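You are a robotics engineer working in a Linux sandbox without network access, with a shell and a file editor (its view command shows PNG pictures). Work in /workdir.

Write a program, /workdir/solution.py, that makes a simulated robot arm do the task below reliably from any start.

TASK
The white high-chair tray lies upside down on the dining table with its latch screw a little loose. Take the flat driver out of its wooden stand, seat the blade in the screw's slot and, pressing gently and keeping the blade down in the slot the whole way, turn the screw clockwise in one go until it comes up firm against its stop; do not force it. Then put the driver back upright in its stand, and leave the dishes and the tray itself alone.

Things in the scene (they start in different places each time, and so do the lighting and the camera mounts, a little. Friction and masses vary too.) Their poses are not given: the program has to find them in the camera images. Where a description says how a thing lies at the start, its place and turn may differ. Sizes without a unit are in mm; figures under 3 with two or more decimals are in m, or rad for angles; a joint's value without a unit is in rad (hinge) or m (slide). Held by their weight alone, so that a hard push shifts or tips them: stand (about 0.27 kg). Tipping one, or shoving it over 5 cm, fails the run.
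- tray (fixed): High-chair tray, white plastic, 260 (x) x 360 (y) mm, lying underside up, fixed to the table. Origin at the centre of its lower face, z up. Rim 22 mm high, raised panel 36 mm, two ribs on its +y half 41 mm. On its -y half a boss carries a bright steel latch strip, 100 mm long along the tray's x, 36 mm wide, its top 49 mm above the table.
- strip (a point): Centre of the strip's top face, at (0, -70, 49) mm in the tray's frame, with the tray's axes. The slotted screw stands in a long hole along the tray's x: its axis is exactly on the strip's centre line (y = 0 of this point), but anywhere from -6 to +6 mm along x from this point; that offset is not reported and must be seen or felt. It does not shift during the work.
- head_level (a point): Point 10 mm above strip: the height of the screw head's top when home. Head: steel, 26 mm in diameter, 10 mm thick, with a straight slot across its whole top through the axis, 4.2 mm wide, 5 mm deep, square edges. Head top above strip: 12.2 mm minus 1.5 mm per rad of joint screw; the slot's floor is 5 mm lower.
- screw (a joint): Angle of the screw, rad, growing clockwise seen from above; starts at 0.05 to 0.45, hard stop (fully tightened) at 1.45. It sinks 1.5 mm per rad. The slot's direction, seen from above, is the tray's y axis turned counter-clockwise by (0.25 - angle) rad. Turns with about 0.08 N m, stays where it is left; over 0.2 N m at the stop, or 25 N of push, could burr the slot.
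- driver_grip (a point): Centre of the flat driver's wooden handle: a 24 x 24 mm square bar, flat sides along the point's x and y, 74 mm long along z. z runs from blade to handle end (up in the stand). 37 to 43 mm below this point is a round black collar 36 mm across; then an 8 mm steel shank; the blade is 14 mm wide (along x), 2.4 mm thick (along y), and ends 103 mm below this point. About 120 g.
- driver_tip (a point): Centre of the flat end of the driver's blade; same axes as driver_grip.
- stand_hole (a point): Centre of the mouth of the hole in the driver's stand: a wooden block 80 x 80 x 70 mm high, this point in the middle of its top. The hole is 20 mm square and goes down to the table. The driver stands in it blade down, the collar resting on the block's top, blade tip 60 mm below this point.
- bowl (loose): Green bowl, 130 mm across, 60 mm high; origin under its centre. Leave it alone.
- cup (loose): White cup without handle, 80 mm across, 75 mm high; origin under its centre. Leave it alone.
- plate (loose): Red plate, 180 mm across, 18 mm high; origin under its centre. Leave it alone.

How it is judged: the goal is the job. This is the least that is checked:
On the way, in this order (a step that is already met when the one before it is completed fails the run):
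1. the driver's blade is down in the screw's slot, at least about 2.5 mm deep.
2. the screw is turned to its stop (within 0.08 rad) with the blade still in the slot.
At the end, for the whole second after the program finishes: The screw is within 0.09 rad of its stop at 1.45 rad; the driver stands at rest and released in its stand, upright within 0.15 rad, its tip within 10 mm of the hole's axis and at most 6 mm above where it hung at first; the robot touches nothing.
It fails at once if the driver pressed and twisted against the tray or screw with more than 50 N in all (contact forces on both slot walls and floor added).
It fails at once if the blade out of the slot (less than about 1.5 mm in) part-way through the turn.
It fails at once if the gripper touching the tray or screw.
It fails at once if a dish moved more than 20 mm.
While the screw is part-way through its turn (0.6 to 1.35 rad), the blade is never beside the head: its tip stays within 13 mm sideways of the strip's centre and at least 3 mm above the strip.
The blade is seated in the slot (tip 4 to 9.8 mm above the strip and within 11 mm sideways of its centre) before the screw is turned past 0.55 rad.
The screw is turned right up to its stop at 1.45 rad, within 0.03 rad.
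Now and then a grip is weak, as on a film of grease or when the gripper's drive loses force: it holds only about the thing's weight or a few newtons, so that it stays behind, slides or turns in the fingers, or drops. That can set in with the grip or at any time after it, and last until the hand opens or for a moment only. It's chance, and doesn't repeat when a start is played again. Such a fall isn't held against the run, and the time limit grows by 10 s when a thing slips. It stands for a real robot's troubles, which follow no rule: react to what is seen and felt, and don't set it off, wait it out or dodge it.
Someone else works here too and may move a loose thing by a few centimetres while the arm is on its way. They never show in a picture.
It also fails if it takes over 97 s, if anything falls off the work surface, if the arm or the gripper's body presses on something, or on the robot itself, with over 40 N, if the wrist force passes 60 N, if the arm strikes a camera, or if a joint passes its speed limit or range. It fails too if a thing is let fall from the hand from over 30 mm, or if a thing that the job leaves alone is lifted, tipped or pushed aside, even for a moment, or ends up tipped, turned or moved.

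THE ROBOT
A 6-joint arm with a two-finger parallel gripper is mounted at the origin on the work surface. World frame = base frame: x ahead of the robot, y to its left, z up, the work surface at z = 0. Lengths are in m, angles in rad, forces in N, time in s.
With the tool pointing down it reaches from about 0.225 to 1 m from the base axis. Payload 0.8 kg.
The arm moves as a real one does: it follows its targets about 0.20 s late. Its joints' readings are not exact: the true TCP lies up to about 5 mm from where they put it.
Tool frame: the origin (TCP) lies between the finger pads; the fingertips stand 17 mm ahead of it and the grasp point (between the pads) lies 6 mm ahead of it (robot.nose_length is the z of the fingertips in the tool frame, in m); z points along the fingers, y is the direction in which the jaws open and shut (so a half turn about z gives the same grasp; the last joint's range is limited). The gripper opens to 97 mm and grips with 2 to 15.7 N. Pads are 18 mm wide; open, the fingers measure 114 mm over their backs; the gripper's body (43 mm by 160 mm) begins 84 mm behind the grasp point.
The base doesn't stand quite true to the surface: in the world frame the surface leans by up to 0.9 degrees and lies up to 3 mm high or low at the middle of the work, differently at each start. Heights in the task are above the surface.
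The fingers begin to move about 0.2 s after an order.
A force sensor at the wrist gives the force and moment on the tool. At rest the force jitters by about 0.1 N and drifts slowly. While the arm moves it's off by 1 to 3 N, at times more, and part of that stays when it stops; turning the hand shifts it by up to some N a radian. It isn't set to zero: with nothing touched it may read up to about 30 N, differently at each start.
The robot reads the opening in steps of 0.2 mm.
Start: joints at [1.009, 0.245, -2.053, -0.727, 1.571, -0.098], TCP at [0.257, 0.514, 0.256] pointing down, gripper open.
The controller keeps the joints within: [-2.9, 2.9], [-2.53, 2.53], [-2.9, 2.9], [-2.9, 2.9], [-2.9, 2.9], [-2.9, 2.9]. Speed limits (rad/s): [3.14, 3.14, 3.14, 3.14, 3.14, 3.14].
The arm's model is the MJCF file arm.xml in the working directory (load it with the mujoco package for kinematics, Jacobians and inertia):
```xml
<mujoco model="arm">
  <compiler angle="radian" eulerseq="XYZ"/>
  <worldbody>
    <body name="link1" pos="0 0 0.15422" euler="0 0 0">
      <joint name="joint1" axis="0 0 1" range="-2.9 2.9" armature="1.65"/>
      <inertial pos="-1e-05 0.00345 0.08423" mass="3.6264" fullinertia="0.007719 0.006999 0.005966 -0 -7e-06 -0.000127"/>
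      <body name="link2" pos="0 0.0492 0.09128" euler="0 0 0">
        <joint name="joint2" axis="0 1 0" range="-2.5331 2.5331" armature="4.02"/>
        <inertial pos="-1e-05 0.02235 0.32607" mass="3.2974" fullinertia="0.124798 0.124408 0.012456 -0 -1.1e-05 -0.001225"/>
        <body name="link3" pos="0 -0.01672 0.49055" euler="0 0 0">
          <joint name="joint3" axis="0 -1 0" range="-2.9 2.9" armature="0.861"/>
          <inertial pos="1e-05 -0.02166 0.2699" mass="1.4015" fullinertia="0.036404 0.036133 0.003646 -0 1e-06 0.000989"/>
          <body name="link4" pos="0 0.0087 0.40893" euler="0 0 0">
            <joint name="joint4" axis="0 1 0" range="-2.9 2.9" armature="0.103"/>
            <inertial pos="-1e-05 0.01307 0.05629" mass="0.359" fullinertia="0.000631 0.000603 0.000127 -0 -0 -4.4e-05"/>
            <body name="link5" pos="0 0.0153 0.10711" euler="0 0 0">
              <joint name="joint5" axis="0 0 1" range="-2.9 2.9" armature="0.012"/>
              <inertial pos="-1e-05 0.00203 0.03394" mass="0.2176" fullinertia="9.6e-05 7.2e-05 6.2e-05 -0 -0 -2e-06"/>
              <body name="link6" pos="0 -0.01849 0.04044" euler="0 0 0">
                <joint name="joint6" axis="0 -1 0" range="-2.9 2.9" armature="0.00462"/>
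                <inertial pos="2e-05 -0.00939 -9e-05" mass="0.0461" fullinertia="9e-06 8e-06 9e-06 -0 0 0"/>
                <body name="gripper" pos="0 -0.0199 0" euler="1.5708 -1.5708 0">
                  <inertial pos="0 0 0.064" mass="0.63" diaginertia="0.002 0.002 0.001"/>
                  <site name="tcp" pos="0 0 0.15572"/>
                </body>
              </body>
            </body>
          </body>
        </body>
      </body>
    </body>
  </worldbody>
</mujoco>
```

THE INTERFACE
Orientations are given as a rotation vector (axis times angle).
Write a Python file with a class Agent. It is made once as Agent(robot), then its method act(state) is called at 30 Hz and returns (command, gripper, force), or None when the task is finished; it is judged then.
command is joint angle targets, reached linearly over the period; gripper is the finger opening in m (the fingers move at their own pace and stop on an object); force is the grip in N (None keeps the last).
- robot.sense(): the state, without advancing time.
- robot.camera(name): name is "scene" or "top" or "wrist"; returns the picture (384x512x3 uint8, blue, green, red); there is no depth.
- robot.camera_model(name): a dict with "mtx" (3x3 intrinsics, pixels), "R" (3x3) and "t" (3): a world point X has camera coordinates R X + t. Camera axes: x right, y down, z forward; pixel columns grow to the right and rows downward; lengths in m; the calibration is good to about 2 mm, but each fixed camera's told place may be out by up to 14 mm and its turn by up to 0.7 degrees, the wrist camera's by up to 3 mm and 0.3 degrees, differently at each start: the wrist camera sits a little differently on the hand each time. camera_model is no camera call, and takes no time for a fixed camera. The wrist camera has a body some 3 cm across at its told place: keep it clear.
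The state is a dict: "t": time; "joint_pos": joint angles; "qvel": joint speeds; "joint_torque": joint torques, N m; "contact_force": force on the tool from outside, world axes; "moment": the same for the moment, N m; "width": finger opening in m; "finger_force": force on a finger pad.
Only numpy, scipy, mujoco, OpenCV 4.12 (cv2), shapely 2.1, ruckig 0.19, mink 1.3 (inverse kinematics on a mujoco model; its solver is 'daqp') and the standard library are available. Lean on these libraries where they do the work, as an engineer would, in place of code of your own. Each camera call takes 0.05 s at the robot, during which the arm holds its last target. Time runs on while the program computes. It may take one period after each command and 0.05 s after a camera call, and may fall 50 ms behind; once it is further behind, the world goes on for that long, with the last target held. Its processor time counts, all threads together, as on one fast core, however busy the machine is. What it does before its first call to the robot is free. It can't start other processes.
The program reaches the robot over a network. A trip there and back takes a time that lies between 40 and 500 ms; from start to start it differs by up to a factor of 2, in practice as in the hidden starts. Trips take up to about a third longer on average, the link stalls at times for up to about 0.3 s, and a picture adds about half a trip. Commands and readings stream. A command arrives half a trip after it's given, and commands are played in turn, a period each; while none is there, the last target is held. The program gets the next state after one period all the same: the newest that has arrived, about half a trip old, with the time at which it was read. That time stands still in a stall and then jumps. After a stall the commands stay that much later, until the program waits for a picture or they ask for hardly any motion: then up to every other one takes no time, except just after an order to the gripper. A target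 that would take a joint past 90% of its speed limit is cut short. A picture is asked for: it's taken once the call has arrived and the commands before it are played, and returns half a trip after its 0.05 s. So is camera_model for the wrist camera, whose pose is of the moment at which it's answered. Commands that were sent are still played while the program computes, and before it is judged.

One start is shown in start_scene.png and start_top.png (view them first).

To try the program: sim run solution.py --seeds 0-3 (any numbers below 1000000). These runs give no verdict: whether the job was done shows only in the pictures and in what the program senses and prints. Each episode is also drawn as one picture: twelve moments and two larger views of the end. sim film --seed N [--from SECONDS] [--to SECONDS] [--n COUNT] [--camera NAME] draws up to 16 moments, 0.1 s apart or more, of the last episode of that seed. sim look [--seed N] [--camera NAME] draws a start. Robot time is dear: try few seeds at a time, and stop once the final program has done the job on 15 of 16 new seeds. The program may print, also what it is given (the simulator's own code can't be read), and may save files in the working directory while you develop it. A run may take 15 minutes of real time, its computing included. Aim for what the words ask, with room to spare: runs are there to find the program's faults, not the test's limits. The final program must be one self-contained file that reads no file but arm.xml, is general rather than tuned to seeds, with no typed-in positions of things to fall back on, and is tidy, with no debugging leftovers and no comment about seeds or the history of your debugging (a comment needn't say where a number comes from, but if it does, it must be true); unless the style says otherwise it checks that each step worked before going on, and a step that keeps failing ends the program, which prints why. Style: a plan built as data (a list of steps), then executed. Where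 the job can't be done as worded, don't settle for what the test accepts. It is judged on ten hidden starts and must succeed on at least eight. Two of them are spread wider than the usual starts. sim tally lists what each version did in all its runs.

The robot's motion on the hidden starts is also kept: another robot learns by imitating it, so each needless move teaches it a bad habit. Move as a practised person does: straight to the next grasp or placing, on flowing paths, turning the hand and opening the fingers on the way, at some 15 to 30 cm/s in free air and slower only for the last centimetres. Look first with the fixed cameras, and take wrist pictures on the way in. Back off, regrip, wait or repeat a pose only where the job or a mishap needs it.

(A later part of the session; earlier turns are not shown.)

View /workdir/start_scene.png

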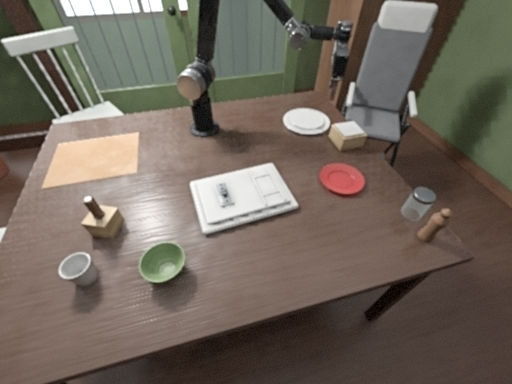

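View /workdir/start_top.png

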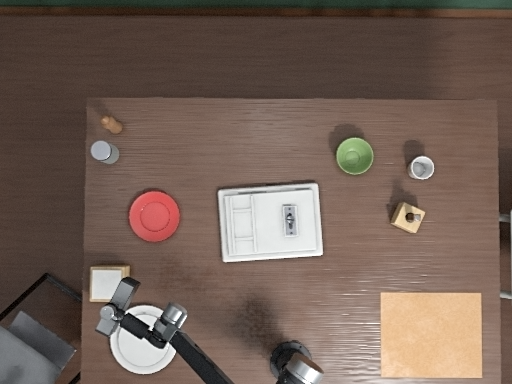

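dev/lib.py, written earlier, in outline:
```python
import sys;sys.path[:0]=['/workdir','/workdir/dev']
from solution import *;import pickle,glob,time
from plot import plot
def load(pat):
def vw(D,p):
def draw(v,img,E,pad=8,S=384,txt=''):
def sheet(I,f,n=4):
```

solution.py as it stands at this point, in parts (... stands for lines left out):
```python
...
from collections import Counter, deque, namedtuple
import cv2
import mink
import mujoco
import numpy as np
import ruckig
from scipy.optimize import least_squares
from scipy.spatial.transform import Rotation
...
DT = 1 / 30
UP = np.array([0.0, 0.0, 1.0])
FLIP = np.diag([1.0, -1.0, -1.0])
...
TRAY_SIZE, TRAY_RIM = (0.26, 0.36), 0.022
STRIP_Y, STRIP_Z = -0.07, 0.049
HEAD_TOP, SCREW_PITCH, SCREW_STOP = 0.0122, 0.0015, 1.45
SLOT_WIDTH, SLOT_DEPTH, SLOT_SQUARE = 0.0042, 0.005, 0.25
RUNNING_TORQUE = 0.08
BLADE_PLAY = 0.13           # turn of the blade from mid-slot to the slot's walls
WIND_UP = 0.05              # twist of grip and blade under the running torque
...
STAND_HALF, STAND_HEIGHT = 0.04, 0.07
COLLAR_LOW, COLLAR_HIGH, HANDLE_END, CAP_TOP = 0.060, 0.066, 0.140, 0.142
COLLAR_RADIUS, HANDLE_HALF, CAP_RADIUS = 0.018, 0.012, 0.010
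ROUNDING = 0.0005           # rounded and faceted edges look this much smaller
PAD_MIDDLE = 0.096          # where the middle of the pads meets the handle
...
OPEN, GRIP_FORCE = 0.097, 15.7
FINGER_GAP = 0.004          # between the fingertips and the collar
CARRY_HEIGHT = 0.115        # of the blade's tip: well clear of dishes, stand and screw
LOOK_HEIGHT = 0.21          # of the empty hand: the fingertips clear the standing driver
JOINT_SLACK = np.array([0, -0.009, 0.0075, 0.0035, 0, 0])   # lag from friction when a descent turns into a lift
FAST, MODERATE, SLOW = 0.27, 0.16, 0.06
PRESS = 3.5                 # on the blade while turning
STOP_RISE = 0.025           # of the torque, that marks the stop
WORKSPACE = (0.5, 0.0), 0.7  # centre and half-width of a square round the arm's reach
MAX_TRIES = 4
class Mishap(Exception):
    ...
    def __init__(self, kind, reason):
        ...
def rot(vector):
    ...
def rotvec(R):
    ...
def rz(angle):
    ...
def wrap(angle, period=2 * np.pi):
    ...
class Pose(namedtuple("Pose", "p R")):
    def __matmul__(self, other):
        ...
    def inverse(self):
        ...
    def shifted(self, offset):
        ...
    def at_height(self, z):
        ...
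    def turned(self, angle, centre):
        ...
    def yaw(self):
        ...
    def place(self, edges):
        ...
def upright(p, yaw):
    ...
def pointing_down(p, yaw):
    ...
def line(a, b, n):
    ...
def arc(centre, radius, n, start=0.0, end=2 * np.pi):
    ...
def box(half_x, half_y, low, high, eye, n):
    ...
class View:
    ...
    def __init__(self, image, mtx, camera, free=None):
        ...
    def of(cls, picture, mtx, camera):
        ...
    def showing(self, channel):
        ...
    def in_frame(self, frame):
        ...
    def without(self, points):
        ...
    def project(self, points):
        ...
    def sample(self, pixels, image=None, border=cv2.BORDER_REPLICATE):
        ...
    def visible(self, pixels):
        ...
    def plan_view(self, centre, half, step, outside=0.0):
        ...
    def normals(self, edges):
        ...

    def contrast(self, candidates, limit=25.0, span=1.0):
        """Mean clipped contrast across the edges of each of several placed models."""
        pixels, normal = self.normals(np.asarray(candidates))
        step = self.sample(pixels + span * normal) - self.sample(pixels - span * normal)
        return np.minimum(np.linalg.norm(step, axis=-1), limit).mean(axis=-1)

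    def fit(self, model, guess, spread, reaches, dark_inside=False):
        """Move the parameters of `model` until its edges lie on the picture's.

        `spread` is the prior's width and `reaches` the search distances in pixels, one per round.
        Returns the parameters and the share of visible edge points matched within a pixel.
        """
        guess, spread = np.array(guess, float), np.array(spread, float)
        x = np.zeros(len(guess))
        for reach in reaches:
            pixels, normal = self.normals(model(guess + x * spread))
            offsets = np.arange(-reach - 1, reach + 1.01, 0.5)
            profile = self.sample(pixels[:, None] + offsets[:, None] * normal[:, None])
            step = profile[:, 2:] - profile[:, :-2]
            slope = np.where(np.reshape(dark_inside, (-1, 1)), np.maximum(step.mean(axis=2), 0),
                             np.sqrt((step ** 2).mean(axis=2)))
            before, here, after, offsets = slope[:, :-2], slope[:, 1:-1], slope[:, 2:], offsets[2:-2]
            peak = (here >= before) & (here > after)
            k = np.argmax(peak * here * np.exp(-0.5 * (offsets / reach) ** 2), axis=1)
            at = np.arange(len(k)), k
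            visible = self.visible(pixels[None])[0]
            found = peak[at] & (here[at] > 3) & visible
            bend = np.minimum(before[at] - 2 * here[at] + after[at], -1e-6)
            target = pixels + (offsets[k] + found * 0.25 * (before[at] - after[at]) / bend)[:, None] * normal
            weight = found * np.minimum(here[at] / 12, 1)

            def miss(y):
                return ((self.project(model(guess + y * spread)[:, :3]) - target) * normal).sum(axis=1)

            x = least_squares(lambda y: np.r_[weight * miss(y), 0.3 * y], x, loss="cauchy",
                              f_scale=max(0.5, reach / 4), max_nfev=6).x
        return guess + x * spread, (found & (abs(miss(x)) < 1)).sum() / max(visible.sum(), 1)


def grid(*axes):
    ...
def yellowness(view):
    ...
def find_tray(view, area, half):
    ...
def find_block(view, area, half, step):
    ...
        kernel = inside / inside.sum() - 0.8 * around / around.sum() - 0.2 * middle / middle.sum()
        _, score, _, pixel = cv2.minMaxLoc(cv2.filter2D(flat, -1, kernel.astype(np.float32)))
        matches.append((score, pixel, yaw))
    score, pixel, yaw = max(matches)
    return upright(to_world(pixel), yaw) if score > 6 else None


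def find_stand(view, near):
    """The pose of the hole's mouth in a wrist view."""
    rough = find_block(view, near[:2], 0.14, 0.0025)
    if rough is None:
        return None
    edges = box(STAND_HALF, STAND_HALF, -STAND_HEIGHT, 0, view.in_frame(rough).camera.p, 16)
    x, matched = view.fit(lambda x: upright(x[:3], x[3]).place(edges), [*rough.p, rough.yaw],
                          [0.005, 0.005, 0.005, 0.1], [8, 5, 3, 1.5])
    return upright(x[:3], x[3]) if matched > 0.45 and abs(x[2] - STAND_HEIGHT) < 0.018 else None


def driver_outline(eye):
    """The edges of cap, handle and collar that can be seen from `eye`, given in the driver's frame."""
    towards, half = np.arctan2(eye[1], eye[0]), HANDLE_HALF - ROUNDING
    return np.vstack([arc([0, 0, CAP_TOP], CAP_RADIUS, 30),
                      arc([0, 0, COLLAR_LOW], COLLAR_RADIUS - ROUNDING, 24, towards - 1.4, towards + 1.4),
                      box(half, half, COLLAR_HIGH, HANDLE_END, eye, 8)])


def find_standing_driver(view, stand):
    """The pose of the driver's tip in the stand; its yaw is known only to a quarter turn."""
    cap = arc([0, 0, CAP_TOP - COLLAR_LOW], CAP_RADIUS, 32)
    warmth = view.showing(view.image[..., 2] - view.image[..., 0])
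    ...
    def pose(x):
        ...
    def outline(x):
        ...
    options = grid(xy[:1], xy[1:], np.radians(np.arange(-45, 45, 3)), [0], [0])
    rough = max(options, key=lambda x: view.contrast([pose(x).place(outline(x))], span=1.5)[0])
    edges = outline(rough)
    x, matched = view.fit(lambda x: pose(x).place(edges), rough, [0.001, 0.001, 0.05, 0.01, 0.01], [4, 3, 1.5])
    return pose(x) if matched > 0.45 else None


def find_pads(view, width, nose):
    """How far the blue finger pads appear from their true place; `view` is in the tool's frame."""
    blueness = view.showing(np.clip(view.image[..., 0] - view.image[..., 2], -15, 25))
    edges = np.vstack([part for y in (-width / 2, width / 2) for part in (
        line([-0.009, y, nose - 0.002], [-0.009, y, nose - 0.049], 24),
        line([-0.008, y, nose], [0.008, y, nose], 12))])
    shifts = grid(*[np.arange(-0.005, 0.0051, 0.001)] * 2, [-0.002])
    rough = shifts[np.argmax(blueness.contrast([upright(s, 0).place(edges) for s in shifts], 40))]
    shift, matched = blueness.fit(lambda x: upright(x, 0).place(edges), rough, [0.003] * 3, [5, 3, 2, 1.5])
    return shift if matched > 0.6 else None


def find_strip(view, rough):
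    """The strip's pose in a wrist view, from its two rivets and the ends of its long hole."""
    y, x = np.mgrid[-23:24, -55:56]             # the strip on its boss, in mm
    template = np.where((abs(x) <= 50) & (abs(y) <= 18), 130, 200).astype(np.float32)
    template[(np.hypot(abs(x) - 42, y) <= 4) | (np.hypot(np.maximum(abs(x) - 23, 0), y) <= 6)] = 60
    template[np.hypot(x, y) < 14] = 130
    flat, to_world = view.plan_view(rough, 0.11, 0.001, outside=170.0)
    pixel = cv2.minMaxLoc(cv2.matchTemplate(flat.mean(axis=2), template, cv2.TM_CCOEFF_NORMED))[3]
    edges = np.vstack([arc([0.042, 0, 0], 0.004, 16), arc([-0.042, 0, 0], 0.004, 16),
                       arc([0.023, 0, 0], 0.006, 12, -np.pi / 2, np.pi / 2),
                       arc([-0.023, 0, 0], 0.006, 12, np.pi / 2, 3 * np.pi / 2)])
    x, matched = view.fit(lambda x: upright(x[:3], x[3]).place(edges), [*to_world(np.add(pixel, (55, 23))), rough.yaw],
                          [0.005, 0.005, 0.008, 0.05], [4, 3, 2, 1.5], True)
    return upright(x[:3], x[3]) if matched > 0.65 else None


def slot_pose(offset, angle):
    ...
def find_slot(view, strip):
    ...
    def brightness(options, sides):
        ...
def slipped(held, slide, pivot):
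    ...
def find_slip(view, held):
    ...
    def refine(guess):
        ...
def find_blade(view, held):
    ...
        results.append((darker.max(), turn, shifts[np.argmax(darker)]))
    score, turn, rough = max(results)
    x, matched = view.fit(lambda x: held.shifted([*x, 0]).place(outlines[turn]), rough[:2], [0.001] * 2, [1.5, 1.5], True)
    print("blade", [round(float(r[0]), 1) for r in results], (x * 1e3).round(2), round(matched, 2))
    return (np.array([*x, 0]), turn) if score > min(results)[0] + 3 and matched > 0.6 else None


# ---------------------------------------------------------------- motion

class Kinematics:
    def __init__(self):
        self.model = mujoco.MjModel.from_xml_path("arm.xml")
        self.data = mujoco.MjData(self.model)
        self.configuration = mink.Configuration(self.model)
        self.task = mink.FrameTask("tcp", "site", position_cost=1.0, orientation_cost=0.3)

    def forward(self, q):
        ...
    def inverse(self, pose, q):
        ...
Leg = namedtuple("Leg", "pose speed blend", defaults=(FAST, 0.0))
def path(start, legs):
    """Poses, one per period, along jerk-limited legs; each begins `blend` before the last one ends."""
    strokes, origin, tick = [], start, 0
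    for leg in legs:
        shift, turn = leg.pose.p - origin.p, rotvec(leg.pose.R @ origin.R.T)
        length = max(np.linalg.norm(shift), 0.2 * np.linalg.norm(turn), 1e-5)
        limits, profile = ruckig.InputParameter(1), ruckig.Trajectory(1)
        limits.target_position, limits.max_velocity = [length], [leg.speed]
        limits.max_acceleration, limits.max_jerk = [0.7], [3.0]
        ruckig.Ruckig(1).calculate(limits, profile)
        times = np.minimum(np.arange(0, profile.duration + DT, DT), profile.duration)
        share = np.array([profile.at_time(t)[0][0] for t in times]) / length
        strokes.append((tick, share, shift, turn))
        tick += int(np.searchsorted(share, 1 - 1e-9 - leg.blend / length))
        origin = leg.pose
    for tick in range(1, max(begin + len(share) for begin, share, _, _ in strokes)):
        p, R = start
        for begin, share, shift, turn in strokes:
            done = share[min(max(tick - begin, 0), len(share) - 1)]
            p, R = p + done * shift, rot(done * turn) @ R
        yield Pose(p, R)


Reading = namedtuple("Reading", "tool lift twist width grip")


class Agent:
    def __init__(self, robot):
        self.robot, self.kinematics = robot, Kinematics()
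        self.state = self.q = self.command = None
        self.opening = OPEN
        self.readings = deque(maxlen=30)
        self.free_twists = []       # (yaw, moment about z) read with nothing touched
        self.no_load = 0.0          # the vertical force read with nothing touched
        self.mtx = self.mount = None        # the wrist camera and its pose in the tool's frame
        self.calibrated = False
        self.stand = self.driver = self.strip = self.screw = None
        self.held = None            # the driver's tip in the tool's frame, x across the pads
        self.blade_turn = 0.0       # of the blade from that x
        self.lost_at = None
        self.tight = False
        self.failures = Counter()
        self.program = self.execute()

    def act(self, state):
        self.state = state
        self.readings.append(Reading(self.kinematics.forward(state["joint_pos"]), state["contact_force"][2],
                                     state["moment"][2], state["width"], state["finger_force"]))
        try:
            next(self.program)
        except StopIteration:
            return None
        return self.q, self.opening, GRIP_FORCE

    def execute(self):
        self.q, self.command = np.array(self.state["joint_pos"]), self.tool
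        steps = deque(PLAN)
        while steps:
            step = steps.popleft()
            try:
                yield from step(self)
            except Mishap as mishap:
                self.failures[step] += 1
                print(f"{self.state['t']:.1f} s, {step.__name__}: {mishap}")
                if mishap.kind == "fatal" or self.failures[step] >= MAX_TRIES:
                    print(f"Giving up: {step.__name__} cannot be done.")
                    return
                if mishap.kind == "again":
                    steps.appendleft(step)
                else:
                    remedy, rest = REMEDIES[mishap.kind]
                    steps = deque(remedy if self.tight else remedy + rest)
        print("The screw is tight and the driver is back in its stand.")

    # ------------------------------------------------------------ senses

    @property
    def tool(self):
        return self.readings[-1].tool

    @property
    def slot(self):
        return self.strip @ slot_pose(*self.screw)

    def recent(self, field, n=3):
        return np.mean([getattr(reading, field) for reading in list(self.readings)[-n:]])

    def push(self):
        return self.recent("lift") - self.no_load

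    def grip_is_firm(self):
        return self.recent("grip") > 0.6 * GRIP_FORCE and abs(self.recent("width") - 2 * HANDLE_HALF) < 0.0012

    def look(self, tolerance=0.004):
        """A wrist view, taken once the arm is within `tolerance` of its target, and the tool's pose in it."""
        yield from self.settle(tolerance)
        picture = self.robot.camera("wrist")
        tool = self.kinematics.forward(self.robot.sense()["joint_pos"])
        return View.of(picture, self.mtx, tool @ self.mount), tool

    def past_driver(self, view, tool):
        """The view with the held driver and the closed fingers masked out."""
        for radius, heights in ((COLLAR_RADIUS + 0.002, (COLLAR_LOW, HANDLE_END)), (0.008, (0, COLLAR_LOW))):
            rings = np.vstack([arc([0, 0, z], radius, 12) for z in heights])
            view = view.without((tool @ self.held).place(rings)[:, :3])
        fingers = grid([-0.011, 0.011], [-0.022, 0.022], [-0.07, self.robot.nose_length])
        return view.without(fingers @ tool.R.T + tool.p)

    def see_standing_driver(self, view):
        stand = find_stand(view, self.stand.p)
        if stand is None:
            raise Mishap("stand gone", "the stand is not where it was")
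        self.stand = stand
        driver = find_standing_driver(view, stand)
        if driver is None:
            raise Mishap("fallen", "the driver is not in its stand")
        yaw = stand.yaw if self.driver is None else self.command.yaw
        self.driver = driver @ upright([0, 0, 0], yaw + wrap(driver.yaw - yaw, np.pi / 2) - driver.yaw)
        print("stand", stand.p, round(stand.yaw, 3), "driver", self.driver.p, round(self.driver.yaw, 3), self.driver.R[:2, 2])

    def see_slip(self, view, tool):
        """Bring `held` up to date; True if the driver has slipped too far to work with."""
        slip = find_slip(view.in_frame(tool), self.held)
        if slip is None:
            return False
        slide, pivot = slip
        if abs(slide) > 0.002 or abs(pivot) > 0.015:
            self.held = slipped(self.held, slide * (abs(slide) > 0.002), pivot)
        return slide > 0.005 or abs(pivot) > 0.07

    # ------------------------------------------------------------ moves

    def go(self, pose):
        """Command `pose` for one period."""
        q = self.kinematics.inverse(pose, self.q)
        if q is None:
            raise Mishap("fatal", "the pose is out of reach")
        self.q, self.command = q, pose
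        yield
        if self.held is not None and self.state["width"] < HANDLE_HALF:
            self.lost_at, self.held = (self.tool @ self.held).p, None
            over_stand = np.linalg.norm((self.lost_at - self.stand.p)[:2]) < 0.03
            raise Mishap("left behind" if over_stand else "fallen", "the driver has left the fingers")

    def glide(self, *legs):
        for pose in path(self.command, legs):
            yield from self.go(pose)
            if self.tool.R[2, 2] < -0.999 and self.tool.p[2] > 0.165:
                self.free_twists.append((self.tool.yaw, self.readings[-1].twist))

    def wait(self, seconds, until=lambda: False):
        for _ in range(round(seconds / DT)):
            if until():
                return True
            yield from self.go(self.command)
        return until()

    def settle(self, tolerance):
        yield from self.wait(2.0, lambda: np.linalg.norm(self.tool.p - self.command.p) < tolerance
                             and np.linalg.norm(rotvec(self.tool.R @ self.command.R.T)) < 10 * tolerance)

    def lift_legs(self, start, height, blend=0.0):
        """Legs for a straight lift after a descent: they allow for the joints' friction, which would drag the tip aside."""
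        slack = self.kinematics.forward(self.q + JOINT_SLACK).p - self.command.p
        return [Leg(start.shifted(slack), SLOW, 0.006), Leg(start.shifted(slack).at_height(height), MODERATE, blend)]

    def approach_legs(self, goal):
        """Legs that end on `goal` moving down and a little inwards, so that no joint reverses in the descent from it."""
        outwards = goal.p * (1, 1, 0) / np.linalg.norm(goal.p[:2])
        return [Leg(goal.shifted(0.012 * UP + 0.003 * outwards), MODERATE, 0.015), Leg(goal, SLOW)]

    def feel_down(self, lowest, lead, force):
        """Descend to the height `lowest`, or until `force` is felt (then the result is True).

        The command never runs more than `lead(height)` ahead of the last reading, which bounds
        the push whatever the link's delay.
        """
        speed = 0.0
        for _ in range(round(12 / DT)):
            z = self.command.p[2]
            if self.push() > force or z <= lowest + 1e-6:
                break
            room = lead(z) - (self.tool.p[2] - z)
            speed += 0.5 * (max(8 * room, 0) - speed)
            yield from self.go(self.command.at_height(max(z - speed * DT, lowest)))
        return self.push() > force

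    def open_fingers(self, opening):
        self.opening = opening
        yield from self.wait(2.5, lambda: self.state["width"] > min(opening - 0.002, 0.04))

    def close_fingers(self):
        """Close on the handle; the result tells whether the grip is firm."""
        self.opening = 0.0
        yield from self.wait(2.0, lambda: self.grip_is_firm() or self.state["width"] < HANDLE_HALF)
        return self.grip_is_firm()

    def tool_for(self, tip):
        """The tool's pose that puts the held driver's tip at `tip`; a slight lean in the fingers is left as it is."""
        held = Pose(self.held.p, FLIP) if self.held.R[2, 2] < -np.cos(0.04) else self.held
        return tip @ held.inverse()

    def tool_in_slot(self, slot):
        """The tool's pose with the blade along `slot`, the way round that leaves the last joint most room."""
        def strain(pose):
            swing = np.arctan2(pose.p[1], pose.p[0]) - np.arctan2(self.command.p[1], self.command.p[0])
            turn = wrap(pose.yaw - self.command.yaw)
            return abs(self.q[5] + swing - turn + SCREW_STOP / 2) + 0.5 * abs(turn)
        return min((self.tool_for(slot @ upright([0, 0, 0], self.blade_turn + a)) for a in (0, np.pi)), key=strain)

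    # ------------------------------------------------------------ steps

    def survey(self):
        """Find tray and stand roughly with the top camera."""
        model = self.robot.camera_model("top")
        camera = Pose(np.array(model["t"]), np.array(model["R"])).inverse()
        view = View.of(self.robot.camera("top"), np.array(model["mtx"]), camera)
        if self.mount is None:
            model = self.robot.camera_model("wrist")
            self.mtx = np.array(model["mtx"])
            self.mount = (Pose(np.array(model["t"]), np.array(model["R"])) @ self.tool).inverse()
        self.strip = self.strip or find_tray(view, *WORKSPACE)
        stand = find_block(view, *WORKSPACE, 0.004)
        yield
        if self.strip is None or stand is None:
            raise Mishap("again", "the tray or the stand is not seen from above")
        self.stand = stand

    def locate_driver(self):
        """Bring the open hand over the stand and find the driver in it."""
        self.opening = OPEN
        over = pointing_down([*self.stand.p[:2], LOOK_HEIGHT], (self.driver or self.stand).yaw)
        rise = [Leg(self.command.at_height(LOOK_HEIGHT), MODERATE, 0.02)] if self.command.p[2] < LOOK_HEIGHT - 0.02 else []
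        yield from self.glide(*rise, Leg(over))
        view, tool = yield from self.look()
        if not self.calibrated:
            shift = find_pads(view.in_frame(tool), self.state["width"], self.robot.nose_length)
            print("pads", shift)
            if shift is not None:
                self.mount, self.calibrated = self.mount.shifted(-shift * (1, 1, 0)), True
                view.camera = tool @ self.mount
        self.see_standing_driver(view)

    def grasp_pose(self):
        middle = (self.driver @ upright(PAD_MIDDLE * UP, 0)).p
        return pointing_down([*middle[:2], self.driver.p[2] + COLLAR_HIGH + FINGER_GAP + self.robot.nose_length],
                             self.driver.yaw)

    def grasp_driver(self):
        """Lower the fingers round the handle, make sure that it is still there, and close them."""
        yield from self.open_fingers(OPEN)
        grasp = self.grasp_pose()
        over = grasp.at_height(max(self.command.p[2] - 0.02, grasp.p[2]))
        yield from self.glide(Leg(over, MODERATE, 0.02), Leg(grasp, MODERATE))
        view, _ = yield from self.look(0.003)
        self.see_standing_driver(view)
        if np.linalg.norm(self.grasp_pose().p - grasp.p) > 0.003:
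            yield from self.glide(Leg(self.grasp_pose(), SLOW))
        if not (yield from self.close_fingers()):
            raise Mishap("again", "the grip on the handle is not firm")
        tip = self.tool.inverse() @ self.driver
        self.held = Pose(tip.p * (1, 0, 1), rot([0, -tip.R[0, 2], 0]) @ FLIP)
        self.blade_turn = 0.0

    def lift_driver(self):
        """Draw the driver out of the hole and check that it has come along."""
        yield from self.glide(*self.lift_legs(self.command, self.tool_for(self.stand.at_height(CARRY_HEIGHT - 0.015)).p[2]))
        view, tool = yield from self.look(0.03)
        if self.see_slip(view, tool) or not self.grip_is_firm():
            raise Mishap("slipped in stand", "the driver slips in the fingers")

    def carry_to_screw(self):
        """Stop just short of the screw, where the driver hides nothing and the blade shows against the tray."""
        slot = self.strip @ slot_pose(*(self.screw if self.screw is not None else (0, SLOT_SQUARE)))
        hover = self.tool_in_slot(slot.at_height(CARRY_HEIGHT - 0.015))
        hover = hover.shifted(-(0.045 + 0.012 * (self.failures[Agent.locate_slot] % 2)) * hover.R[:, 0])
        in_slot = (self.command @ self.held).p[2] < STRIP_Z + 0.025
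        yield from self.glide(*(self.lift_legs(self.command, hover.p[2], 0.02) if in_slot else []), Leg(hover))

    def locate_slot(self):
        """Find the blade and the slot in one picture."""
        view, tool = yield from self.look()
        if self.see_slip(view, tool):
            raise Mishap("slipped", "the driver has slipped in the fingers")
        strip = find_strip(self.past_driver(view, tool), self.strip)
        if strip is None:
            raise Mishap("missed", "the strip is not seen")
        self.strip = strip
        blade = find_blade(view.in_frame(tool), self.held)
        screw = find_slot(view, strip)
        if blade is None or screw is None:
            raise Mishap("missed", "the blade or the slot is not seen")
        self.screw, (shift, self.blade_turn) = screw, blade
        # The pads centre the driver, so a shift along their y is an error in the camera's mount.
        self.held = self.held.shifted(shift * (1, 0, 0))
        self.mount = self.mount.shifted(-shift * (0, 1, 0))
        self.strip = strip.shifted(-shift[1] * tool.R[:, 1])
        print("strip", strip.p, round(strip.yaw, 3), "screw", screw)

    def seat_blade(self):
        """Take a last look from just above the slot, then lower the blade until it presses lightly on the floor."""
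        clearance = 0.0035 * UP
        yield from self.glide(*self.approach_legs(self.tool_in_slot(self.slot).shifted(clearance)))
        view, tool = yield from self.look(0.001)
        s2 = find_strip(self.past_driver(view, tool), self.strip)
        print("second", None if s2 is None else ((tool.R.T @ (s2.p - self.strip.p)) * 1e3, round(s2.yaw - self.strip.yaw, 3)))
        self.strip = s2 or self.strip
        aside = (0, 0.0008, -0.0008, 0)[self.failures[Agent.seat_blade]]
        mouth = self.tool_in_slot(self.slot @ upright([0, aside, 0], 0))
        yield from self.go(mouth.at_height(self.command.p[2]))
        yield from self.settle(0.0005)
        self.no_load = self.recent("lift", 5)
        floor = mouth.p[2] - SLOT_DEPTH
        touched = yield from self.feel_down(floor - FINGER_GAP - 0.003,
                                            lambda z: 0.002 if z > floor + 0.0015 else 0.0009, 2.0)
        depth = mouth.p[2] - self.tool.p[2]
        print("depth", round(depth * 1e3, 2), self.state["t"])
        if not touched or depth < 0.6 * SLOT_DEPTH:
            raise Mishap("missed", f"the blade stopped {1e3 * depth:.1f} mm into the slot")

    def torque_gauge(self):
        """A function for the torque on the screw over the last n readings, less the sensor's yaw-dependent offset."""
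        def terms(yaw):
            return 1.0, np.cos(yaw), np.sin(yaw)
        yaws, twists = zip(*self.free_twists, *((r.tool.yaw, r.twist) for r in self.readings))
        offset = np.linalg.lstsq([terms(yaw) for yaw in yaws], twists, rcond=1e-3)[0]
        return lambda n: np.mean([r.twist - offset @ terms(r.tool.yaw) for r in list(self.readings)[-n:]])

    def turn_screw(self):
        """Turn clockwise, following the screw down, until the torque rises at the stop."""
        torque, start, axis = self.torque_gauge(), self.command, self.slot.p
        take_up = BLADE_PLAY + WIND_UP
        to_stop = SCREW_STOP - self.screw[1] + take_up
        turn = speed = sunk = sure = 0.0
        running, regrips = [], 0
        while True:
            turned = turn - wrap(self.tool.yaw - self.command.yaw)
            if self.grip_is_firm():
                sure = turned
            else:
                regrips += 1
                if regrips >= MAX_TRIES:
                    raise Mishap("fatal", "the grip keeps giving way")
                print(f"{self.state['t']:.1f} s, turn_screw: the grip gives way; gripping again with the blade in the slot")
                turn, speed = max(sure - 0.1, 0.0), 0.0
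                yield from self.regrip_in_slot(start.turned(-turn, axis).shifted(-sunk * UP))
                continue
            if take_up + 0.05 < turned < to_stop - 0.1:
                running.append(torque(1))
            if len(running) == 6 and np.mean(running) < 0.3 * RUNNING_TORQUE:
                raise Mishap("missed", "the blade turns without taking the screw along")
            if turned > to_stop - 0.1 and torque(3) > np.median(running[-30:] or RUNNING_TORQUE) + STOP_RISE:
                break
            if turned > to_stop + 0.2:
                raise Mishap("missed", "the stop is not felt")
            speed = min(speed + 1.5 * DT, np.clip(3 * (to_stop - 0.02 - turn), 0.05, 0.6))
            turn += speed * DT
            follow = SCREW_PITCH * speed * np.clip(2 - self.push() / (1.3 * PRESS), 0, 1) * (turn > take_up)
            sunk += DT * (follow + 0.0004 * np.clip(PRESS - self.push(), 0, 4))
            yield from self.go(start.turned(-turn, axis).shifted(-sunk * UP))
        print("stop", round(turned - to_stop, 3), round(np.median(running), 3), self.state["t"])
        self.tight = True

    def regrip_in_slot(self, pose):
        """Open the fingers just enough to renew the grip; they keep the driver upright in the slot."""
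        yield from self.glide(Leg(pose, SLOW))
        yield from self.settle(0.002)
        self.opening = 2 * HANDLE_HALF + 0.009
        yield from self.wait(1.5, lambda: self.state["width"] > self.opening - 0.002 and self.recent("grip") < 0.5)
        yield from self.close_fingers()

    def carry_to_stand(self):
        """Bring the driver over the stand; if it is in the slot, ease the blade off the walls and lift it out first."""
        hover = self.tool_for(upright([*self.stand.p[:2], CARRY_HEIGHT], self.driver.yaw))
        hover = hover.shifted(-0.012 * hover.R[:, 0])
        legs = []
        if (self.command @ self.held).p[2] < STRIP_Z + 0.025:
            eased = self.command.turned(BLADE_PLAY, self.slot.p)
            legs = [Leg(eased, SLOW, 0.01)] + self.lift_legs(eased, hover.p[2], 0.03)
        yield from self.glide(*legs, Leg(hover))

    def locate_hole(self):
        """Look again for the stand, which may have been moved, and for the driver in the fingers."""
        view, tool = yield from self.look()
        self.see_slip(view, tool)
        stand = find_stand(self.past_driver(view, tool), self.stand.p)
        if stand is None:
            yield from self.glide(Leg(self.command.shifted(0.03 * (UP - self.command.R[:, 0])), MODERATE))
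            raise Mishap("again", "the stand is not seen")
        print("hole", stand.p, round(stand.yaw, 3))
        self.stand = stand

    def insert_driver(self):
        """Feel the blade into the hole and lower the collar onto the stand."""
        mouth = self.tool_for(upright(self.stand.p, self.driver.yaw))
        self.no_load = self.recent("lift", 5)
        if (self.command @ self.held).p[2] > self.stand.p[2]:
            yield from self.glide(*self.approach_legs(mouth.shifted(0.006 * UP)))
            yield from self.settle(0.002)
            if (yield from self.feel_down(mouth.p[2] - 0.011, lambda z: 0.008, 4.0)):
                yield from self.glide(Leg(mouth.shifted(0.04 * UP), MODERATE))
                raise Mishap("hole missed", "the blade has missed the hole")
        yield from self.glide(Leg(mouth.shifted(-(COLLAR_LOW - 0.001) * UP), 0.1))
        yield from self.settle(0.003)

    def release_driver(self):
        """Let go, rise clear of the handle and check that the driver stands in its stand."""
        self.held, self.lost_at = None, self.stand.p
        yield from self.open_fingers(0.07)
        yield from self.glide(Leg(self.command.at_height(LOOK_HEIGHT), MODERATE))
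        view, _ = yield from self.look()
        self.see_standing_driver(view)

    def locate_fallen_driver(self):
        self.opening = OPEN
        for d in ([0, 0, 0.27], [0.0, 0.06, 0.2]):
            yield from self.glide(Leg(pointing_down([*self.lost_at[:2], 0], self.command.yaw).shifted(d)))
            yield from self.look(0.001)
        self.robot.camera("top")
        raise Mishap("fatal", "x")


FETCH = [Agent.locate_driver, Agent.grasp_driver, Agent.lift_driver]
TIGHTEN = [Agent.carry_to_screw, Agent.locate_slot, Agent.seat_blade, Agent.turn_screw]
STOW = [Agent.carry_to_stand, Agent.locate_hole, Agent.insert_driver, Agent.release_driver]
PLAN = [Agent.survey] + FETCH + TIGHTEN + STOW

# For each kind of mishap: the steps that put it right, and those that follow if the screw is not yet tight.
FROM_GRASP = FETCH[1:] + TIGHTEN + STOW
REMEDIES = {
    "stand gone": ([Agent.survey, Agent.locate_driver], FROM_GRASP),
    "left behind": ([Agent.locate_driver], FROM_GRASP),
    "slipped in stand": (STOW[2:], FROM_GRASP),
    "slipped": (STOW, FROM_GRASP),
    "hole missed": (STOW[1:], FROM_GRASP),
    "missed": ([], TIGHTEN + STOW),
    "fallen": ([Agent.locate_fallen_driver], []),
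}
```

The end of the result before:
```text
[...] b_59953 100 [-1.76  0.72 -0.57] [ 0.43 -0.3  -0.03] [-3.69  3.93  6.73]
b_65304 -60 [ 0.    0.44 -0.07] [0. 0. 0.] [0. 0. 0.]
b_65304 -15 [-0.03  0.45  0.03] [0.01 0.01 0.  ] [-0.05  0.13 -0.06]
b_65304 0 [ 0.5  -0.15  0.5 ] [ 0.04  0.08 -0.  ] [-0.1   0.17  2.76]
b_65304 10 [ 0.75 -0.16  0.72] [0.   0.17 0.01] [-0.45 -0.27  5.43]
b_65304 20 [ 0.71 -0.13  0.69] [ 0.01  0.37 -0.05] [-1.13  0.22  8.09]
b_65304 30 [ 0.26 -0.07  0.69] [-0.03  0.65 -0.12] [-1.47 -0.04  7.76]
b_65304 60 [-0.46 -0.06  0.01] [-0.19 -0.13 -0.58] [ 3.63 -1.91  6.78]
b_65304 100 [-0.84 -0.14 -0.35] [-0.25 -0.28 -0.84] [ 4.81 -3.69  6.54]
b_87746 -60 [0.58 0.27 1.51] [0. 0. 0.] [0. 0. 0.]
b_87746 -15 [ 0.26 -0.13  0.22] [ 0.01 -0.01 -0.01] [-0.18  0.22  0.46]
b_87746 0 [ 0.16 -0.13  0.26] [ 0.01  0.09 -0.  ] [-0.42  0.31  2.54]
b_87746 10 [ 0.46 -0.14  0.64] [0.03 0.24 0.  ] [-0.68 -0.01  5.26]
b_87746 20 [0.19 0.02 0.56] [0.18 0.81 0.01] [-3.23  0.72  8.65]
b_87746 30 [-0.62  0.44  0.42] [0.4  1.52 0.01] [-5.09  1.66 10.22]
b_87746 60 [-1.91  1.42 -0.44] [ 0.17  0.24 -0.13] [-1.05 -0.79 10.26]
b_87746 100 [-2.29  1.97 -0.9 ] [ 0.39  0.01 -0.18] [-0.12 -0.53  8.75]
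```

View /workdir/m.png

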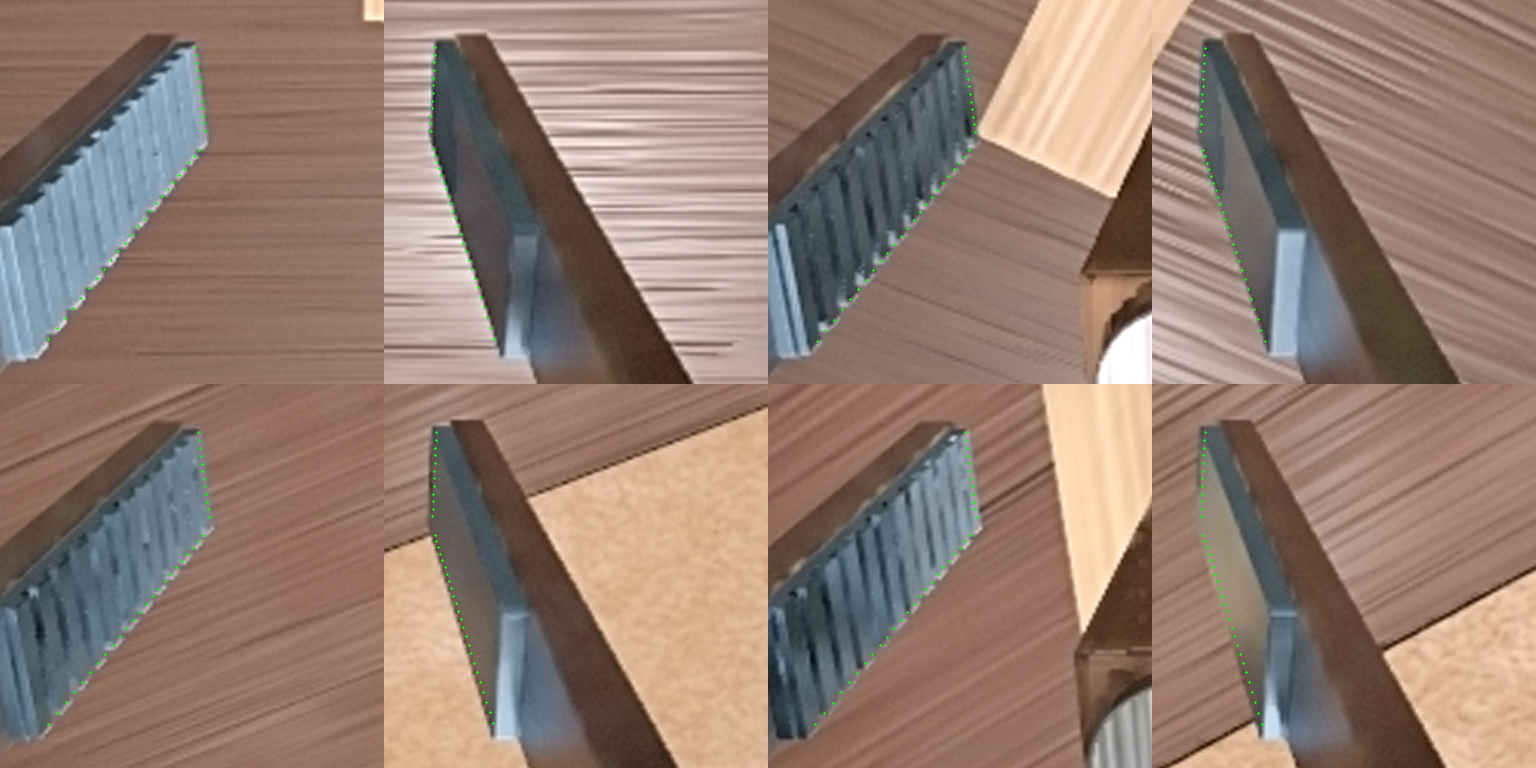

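```bash
cd /workdir; cat > dev/ed.py <<'E'
s=open('/workdir/solution.py').read()
def between(a,b,new):
    global s
    i=s.index(a);j=s.index(b,i) if b else len(s);s=s[:i]+new+s[j:]
def rep(a,b):
    global s
    assert s.count(a)==1,(s.count(a),a);s=s.replace(a,b)
def save(): open('/workdir/solution.py','w').write(s)
E
cat > dev/edit2.py <<'E'
from ed import *
between('    def fit(self, model','def grid(','''    def match(self, edges, reach, dark_inside):
        """For each edge point: the best edge pixel within `reach` of it, the normal, a weight, and visibility."""
        pixels, normal = self.normals(edges)
        offsets = np.arange(-reach - 1, reach + 1.01, 0.5)
        profile = self.sample(pixels[:, None] + offsets[:, None] * normal[:, None])
        step = profile[:, 2:] - profile[:, :-2]
        slope = np.maximum(step.mean(axis=2), 0) if dark_inside else np.sqrt((step ** 2).mean(axis=2))
        before, here, after, offsets = slope[:, :-2], slope[:, 1:-1], slope[:, 2:], offsets[2:-2]
        peak = (here >= before) & (here > after)
        best = np.argmax(peak * here * np.exp(-0.5 * (offsets / reach) ** 2), axis=1)
        at = np.arange(len(best)), best
        visible = self.visible(pixels[None])[0]
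        found = peak[at] & (here[at] > 3) & visible
        bend = np.minimum(before[at] - 2 * here[at] + after[at], -1e-6)
        offset = offsets[best] + found * 0.25 * (before[at] - after[at]) / bend
        return pixels + offset[:, None] * normal, normal, found * np.minimum(here[at] / 12, 1), visible

    def fit(self, model, *settings):
        return fit_edges([(self, model)], *settings)


def fit_edges(sights, guess, spread, reaches, dark_inside=False):
    """Move a model's parameters until its edges lie on the pictures'; `sights` are pairs of view and model.

    `spread` is the width of the prior, `reaches` the search distance in pixels for each round.
    Returns the parameters and the share of visible edge points that are matched within a pixel.
    """
    guess, spread = np.array(guess, float), np.array(spread, float)
    x = np.zeros(len(guess))
    for reach in reaches:
        matches = [view.match(model(guess + x * spread), reach, dark_inside) for view, model in sights]
        target, normal, weight, visible = map(np.concatenate, zip(*matches))

        def miss(y):
            pixels = np.vstack([view.project(model(guess + y * spread)[:, :3]) for view, model in sights])
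            return ((pixels - target) * normal).sum(axis=1)

        x = least_squares(lambda y: np.r_[weight * miss(y), 0.3 * y], x, loss="cauchy",
                          f_scale=max(0.5, reach / 4), max_nfev=6).x
    return guess + x * spread, ((weight > 0) & (abs(miss(x)) < 1)).sum() / max(visible.sum(), 1)


''')
between('def find_stand(','def driver_outline','''def find_stand(view, near):
    """The pose of the hole's mouth in a wrist view."""
    rough = find_block(view, near[:2], 0.14, 0.0025)
    if rough is None:
        return None
    edges = box(STAND_HALF, STAND_HALF, -STAND_HEIGHT, 0, view.in_frame(rough).camera.p, 16)

    def model(x):
        return upright(x[:3], x[3]).place(edges)

    shifts = np.arange(-0.014, 0.0141, 0.002)
    options = grid(shifts, shifts, [-0.007, 0], [-0.06, 0, 0.06]) + [*rough.p, rough.yaw]
    guess = options[np.argmax(view.contrast([model(x) for x in options], 70, 2.5))]
    x, matched = view.fit(model, guess, [0.005, 0.005, 0.005, 0.1], [5, 3, 1.5])
    return upright(x[:3], x[3]) if matched > 0.5 and abs(x[2] - STAND_HEIGHT) < 0.02 else None


''')
between('def find_pads','def find_strip','''def find_pads(view, width, nose):
    """How far the blue finger pads appear from their true place; `view` is in the tool's frame."""
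    blueness = np.clip(view.image[..., 0] - view.image[..., 2], -15, 25)
    view = View(cv2.merge([blueness, blueness, 0.4 * view.image[..., 1]]), view.mtx, view.camera)
    edges = np.vstack([part for y in (-width / 2, width / 2) for part in (
        line([-0.009, y, nose - 0.002], [-0.009, y, nose - 0.049], 24),
        line([-0.008, y, nose], [0.008, y, nose], 12))])
    shifts = grid(np.arange(-0.006, 0.0051, 0.001), np.arange(-0.004, 0.0041, 0.001), [-0.006, -0.003, 0])
    rough = shifts[np.argmax(view.contrast([upright(s, 0).place(edges) for s in shifts], 30, 1.5))]
    shift, matched = view.fit(lambda x: upright(x, 0).place(edges), rough, [0.003] * 3, [3, 2, 1.5])
    print("padq", round(matched, 2))
    return shift if matched > 0.5 and abs(shift[:2]).max() < 0.007 else None


''')
between('# ---------------------------------------------------------------- motion','class Kinematics','''def lying_pose(x):
    """The tip's pose for a lying driver, from its collar's place, its heading, its tip's rise and its roll.

    Its z runs from blade to handle as ever, and its y is level when it is not rolled.
    """
    R = rz(x[3]) @ rot([0, -np.pi / 2 - x[4], 0]) @ rz(x[5])
    return Pose(np.array(x[:3]) - R[:, 2] * COLLAR_HIGH, R)


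def lying_outline(eye):
    """The edges of a driver that is seen from the side; `eye` is given in the driver's frame."""
    towards = np.arctan2(eye[1], eye[0])
    across = np.array([-np.sin(towards), np.cos(towards), 0])
    half = HANDLE_HALF - ROUNDING
    parts = [box(half, half, COLLAR_HIGH + 0.001, HANDLE_END, eye, 6),
             arc([0, 0, COLLAR_LOW], COLLAR_RADIUS - ROUNDING, 14, towards - 1.5, towards + 1.5),
             arc([0, 0, COLLAR_HIGH], COLLAR_RADIUS - ROUNDING, 14, towards - 1.5, towards + 1.5),
             line(-0.001 * across, 0.001 * across, 3)]
    return np.vstack(parts + [line(side * across + 0.017 * UP, side * across + 0.054 * UP, 14) for side in (-0.004, 0.004)])


def spot_lying_driver(view, near):
    """Places and headings that look like an orange handle, a dark collar and a grey shank in a row, best first."""
    step = 0.002
    flat, to_world = view.plan_view(upright([*near[:2], 0.025], 0), 0.26, step, outside=90.0)
    blue, green, red = cv2.split(flat)
    orange = np.clip((np.minimum(red, green) - blue) / (green + blue + 20) / 0.12, 0, 1) * (red > green + 10)
    grey = 1 - np.clip(abs(red - blue) / (red + blue + 20) / 0.14, 0, 1)
    dark = -np.log(flat.mean(axis=2) + 20)
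    y, x = np.mgrid[-40:41, -40:41] * step
    spots = []
    for heading in np.radians(np.arange(0, 360, 10)):
        along, aside = x * np.cos(heading) + y * np.sin(heading), abs(y * np.cos(heading) - x * np.sin(heading))
        handle, shank = (along > -0.066) & (along < -0.006), (along > 0.012) & (along < 0.054)

        def stands_out(cue, part, beside):
            return cv2.filter2D(cue, -1, (part / part.sum() - beside / beside.sum()).astype(np.float32))

        score = (stands_out(orange, handle & (aside < 0.01), handle & (aside > 0.016) & (aside < 0.026))
                 + 0.7 * stands_out(grey, shank & (aside < 0.004), shank & (aside > 0.008) & (aside < 0.016))
                 + 0.7 * np.clip(stands_out(dark, (abs(along - 0.003) < 0.0035) & (aside < 0.016),
                                            (abs(abs(along - 0.003) - 0.012) < 0.004) & (aside < 0.016)), -1, 0.5))
        _, best, _, pixel = cv2.minMaxLoc(score)
        spots.append((best, heading, to_world(pixel)))
    return sorted(spots, key=lambda spot: -spot[0])


def find_lying_driver(views, near):
    """The parameters of `lying_pose`, or None. With one view the height is rough; a second one fixes it."""
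    view = views[-1]
    fits = []
    for score, heading, collar in spot_lying_driver(view, near)[:2]:
        ray = (collar - view.camera.p) / (collar - view.camera.p)[2]
        options = np.array([[*(collar + (z - collar[2]) * ray + rz(heading) @ (ahead, 0, 0)), heading + swing, rise, 0]
                            for z, rise, swing, ahead in grid(np.arange(0.012, 0.07, 0.005), np.arange(-0.4, 0.65, 0.12),
                                                              [-0.08, 0, 0.08], [-0.003, 0, 0.003])])
        middle = lying_pose([*collar, heading, 0.08, 0])
        outlines = [lying_outline(v.in_frame(middle).camera.p) for v in views]
        poses = [lying_pose(x) for x in options]
        scores = sum(v.contrast([pose.place(edges) for pose in poses], 40, 2.0) for v, edges in zip(views, outlines))
        sights = [(v, lambda x, edges=edges: lying_pose(x).place(edges)) for v, edges in zip(views, outlines)]
        fits.append(fit_edges(sights, options[np.argmax(scores)], [0.004, 0.004, 0.006, 0.1, 0.1, 0.1], [4, 3, 2, 1.5]))
        print("lying", round(score, 2), fits[-1][0].round(4), round(fits[-1][1], 2))
    x, matched = max(fits, key=lambda fit: fit[1])
    return x if matched > 0.45 and score > 0.45 else None


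# ---------------------------------------------------------------- motion

''')
save()
E
cd dev; python edit2.py; cat > b8.py <<'E'
from lib import *
I=[]
for n,D in load(sys.argv[1]):
    P=[p for p in D['pics'] if p['name']=='locate_fallen_driver' and p['cam']=='wrist'];V=[];print(n)
    for p in P[:2]:
        v,tool=vw(D,p);v=v
        w=p['st']['width']/2
        for s in(-1,1): v=v.without(grid([-.012,.012],[s*(w-.002),s*(w+.012)],[-.07,.019])@tool.R.T+tool.p)
        V.append(v);t=time.process_time();x=find_lying_driver(V,tool.p);print(time.process_time()-t)
        if x is None: I.append(p['img'][:,64:448]);continue
        I.append(draw(v,p['img'],lying_pose(x).place(lying_outline(v.in_frame(lying_pose(x)).camera.p))))
sheet(I,'m.png')
E
python b8.py d_; cat > b9.py <<'E'
from lib import *
for n,D in [x for a in sys.argv[1:] for x in load(a)]:
    out=[]
    for p in D['pics'][1:3]: out.append(find_pads(View.of(p['img'],D['models']['wrist']['mtx'],Pose(*D['pics'][1]['mount'])),p['st']['width'],.017))
    print(n,*[None if o is None else o*1e3 for o in out]);t=time.process_time()
    S=[find_stand(vw(D,p)[0],p['stand'][0]) for p in D['pics'] if p['name'] in('locate_driver','grasp_driver','release_driver')]
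    print('    ',*[None if s is None else (s.p-S[0].p)*1e3 for s in S],(time.process_time()-t)/len(S))
E
python b9.py a_ b_ d_ | paste - - - -
```

View /workdir/m.png

```text
Traceback (most recent call last):
  File "/workdir/dev/b8.py", line 1, in <module>
    from lib import *
  File "/workdir/dev/lib.py", line 5, in <module>
    K=Kinematics()
  File "/workdir/solution.py", line 513, in __init__
    self.model = mujoco.MjModel.from_xml_path("arm.xml")
                 ~~~~~~~~~~~~~~~~~~~~~~~~~~~~^^^^^^^^^^^
ValueError: ParseXML: Error opening file 'arm.xml'
Traceback (most recent call last):
  File "/workdir/dev/b9.py", line 1, in <module>
    from lib import *
  File "/workdir/dev/lib.py", line 5, in <module>
    K=Kinematics()
  File "/workdir/solution.py", line 513, in __init__
    self.model = mujoco.MjModel.from_xml_path("arm.xml")
                 ~~~~~~~~~~~~~~~~~~~~~~~~~~~~^^^^^^^^^^^
ValueError: ParseXML: Error opening file 'arm.xml'
```

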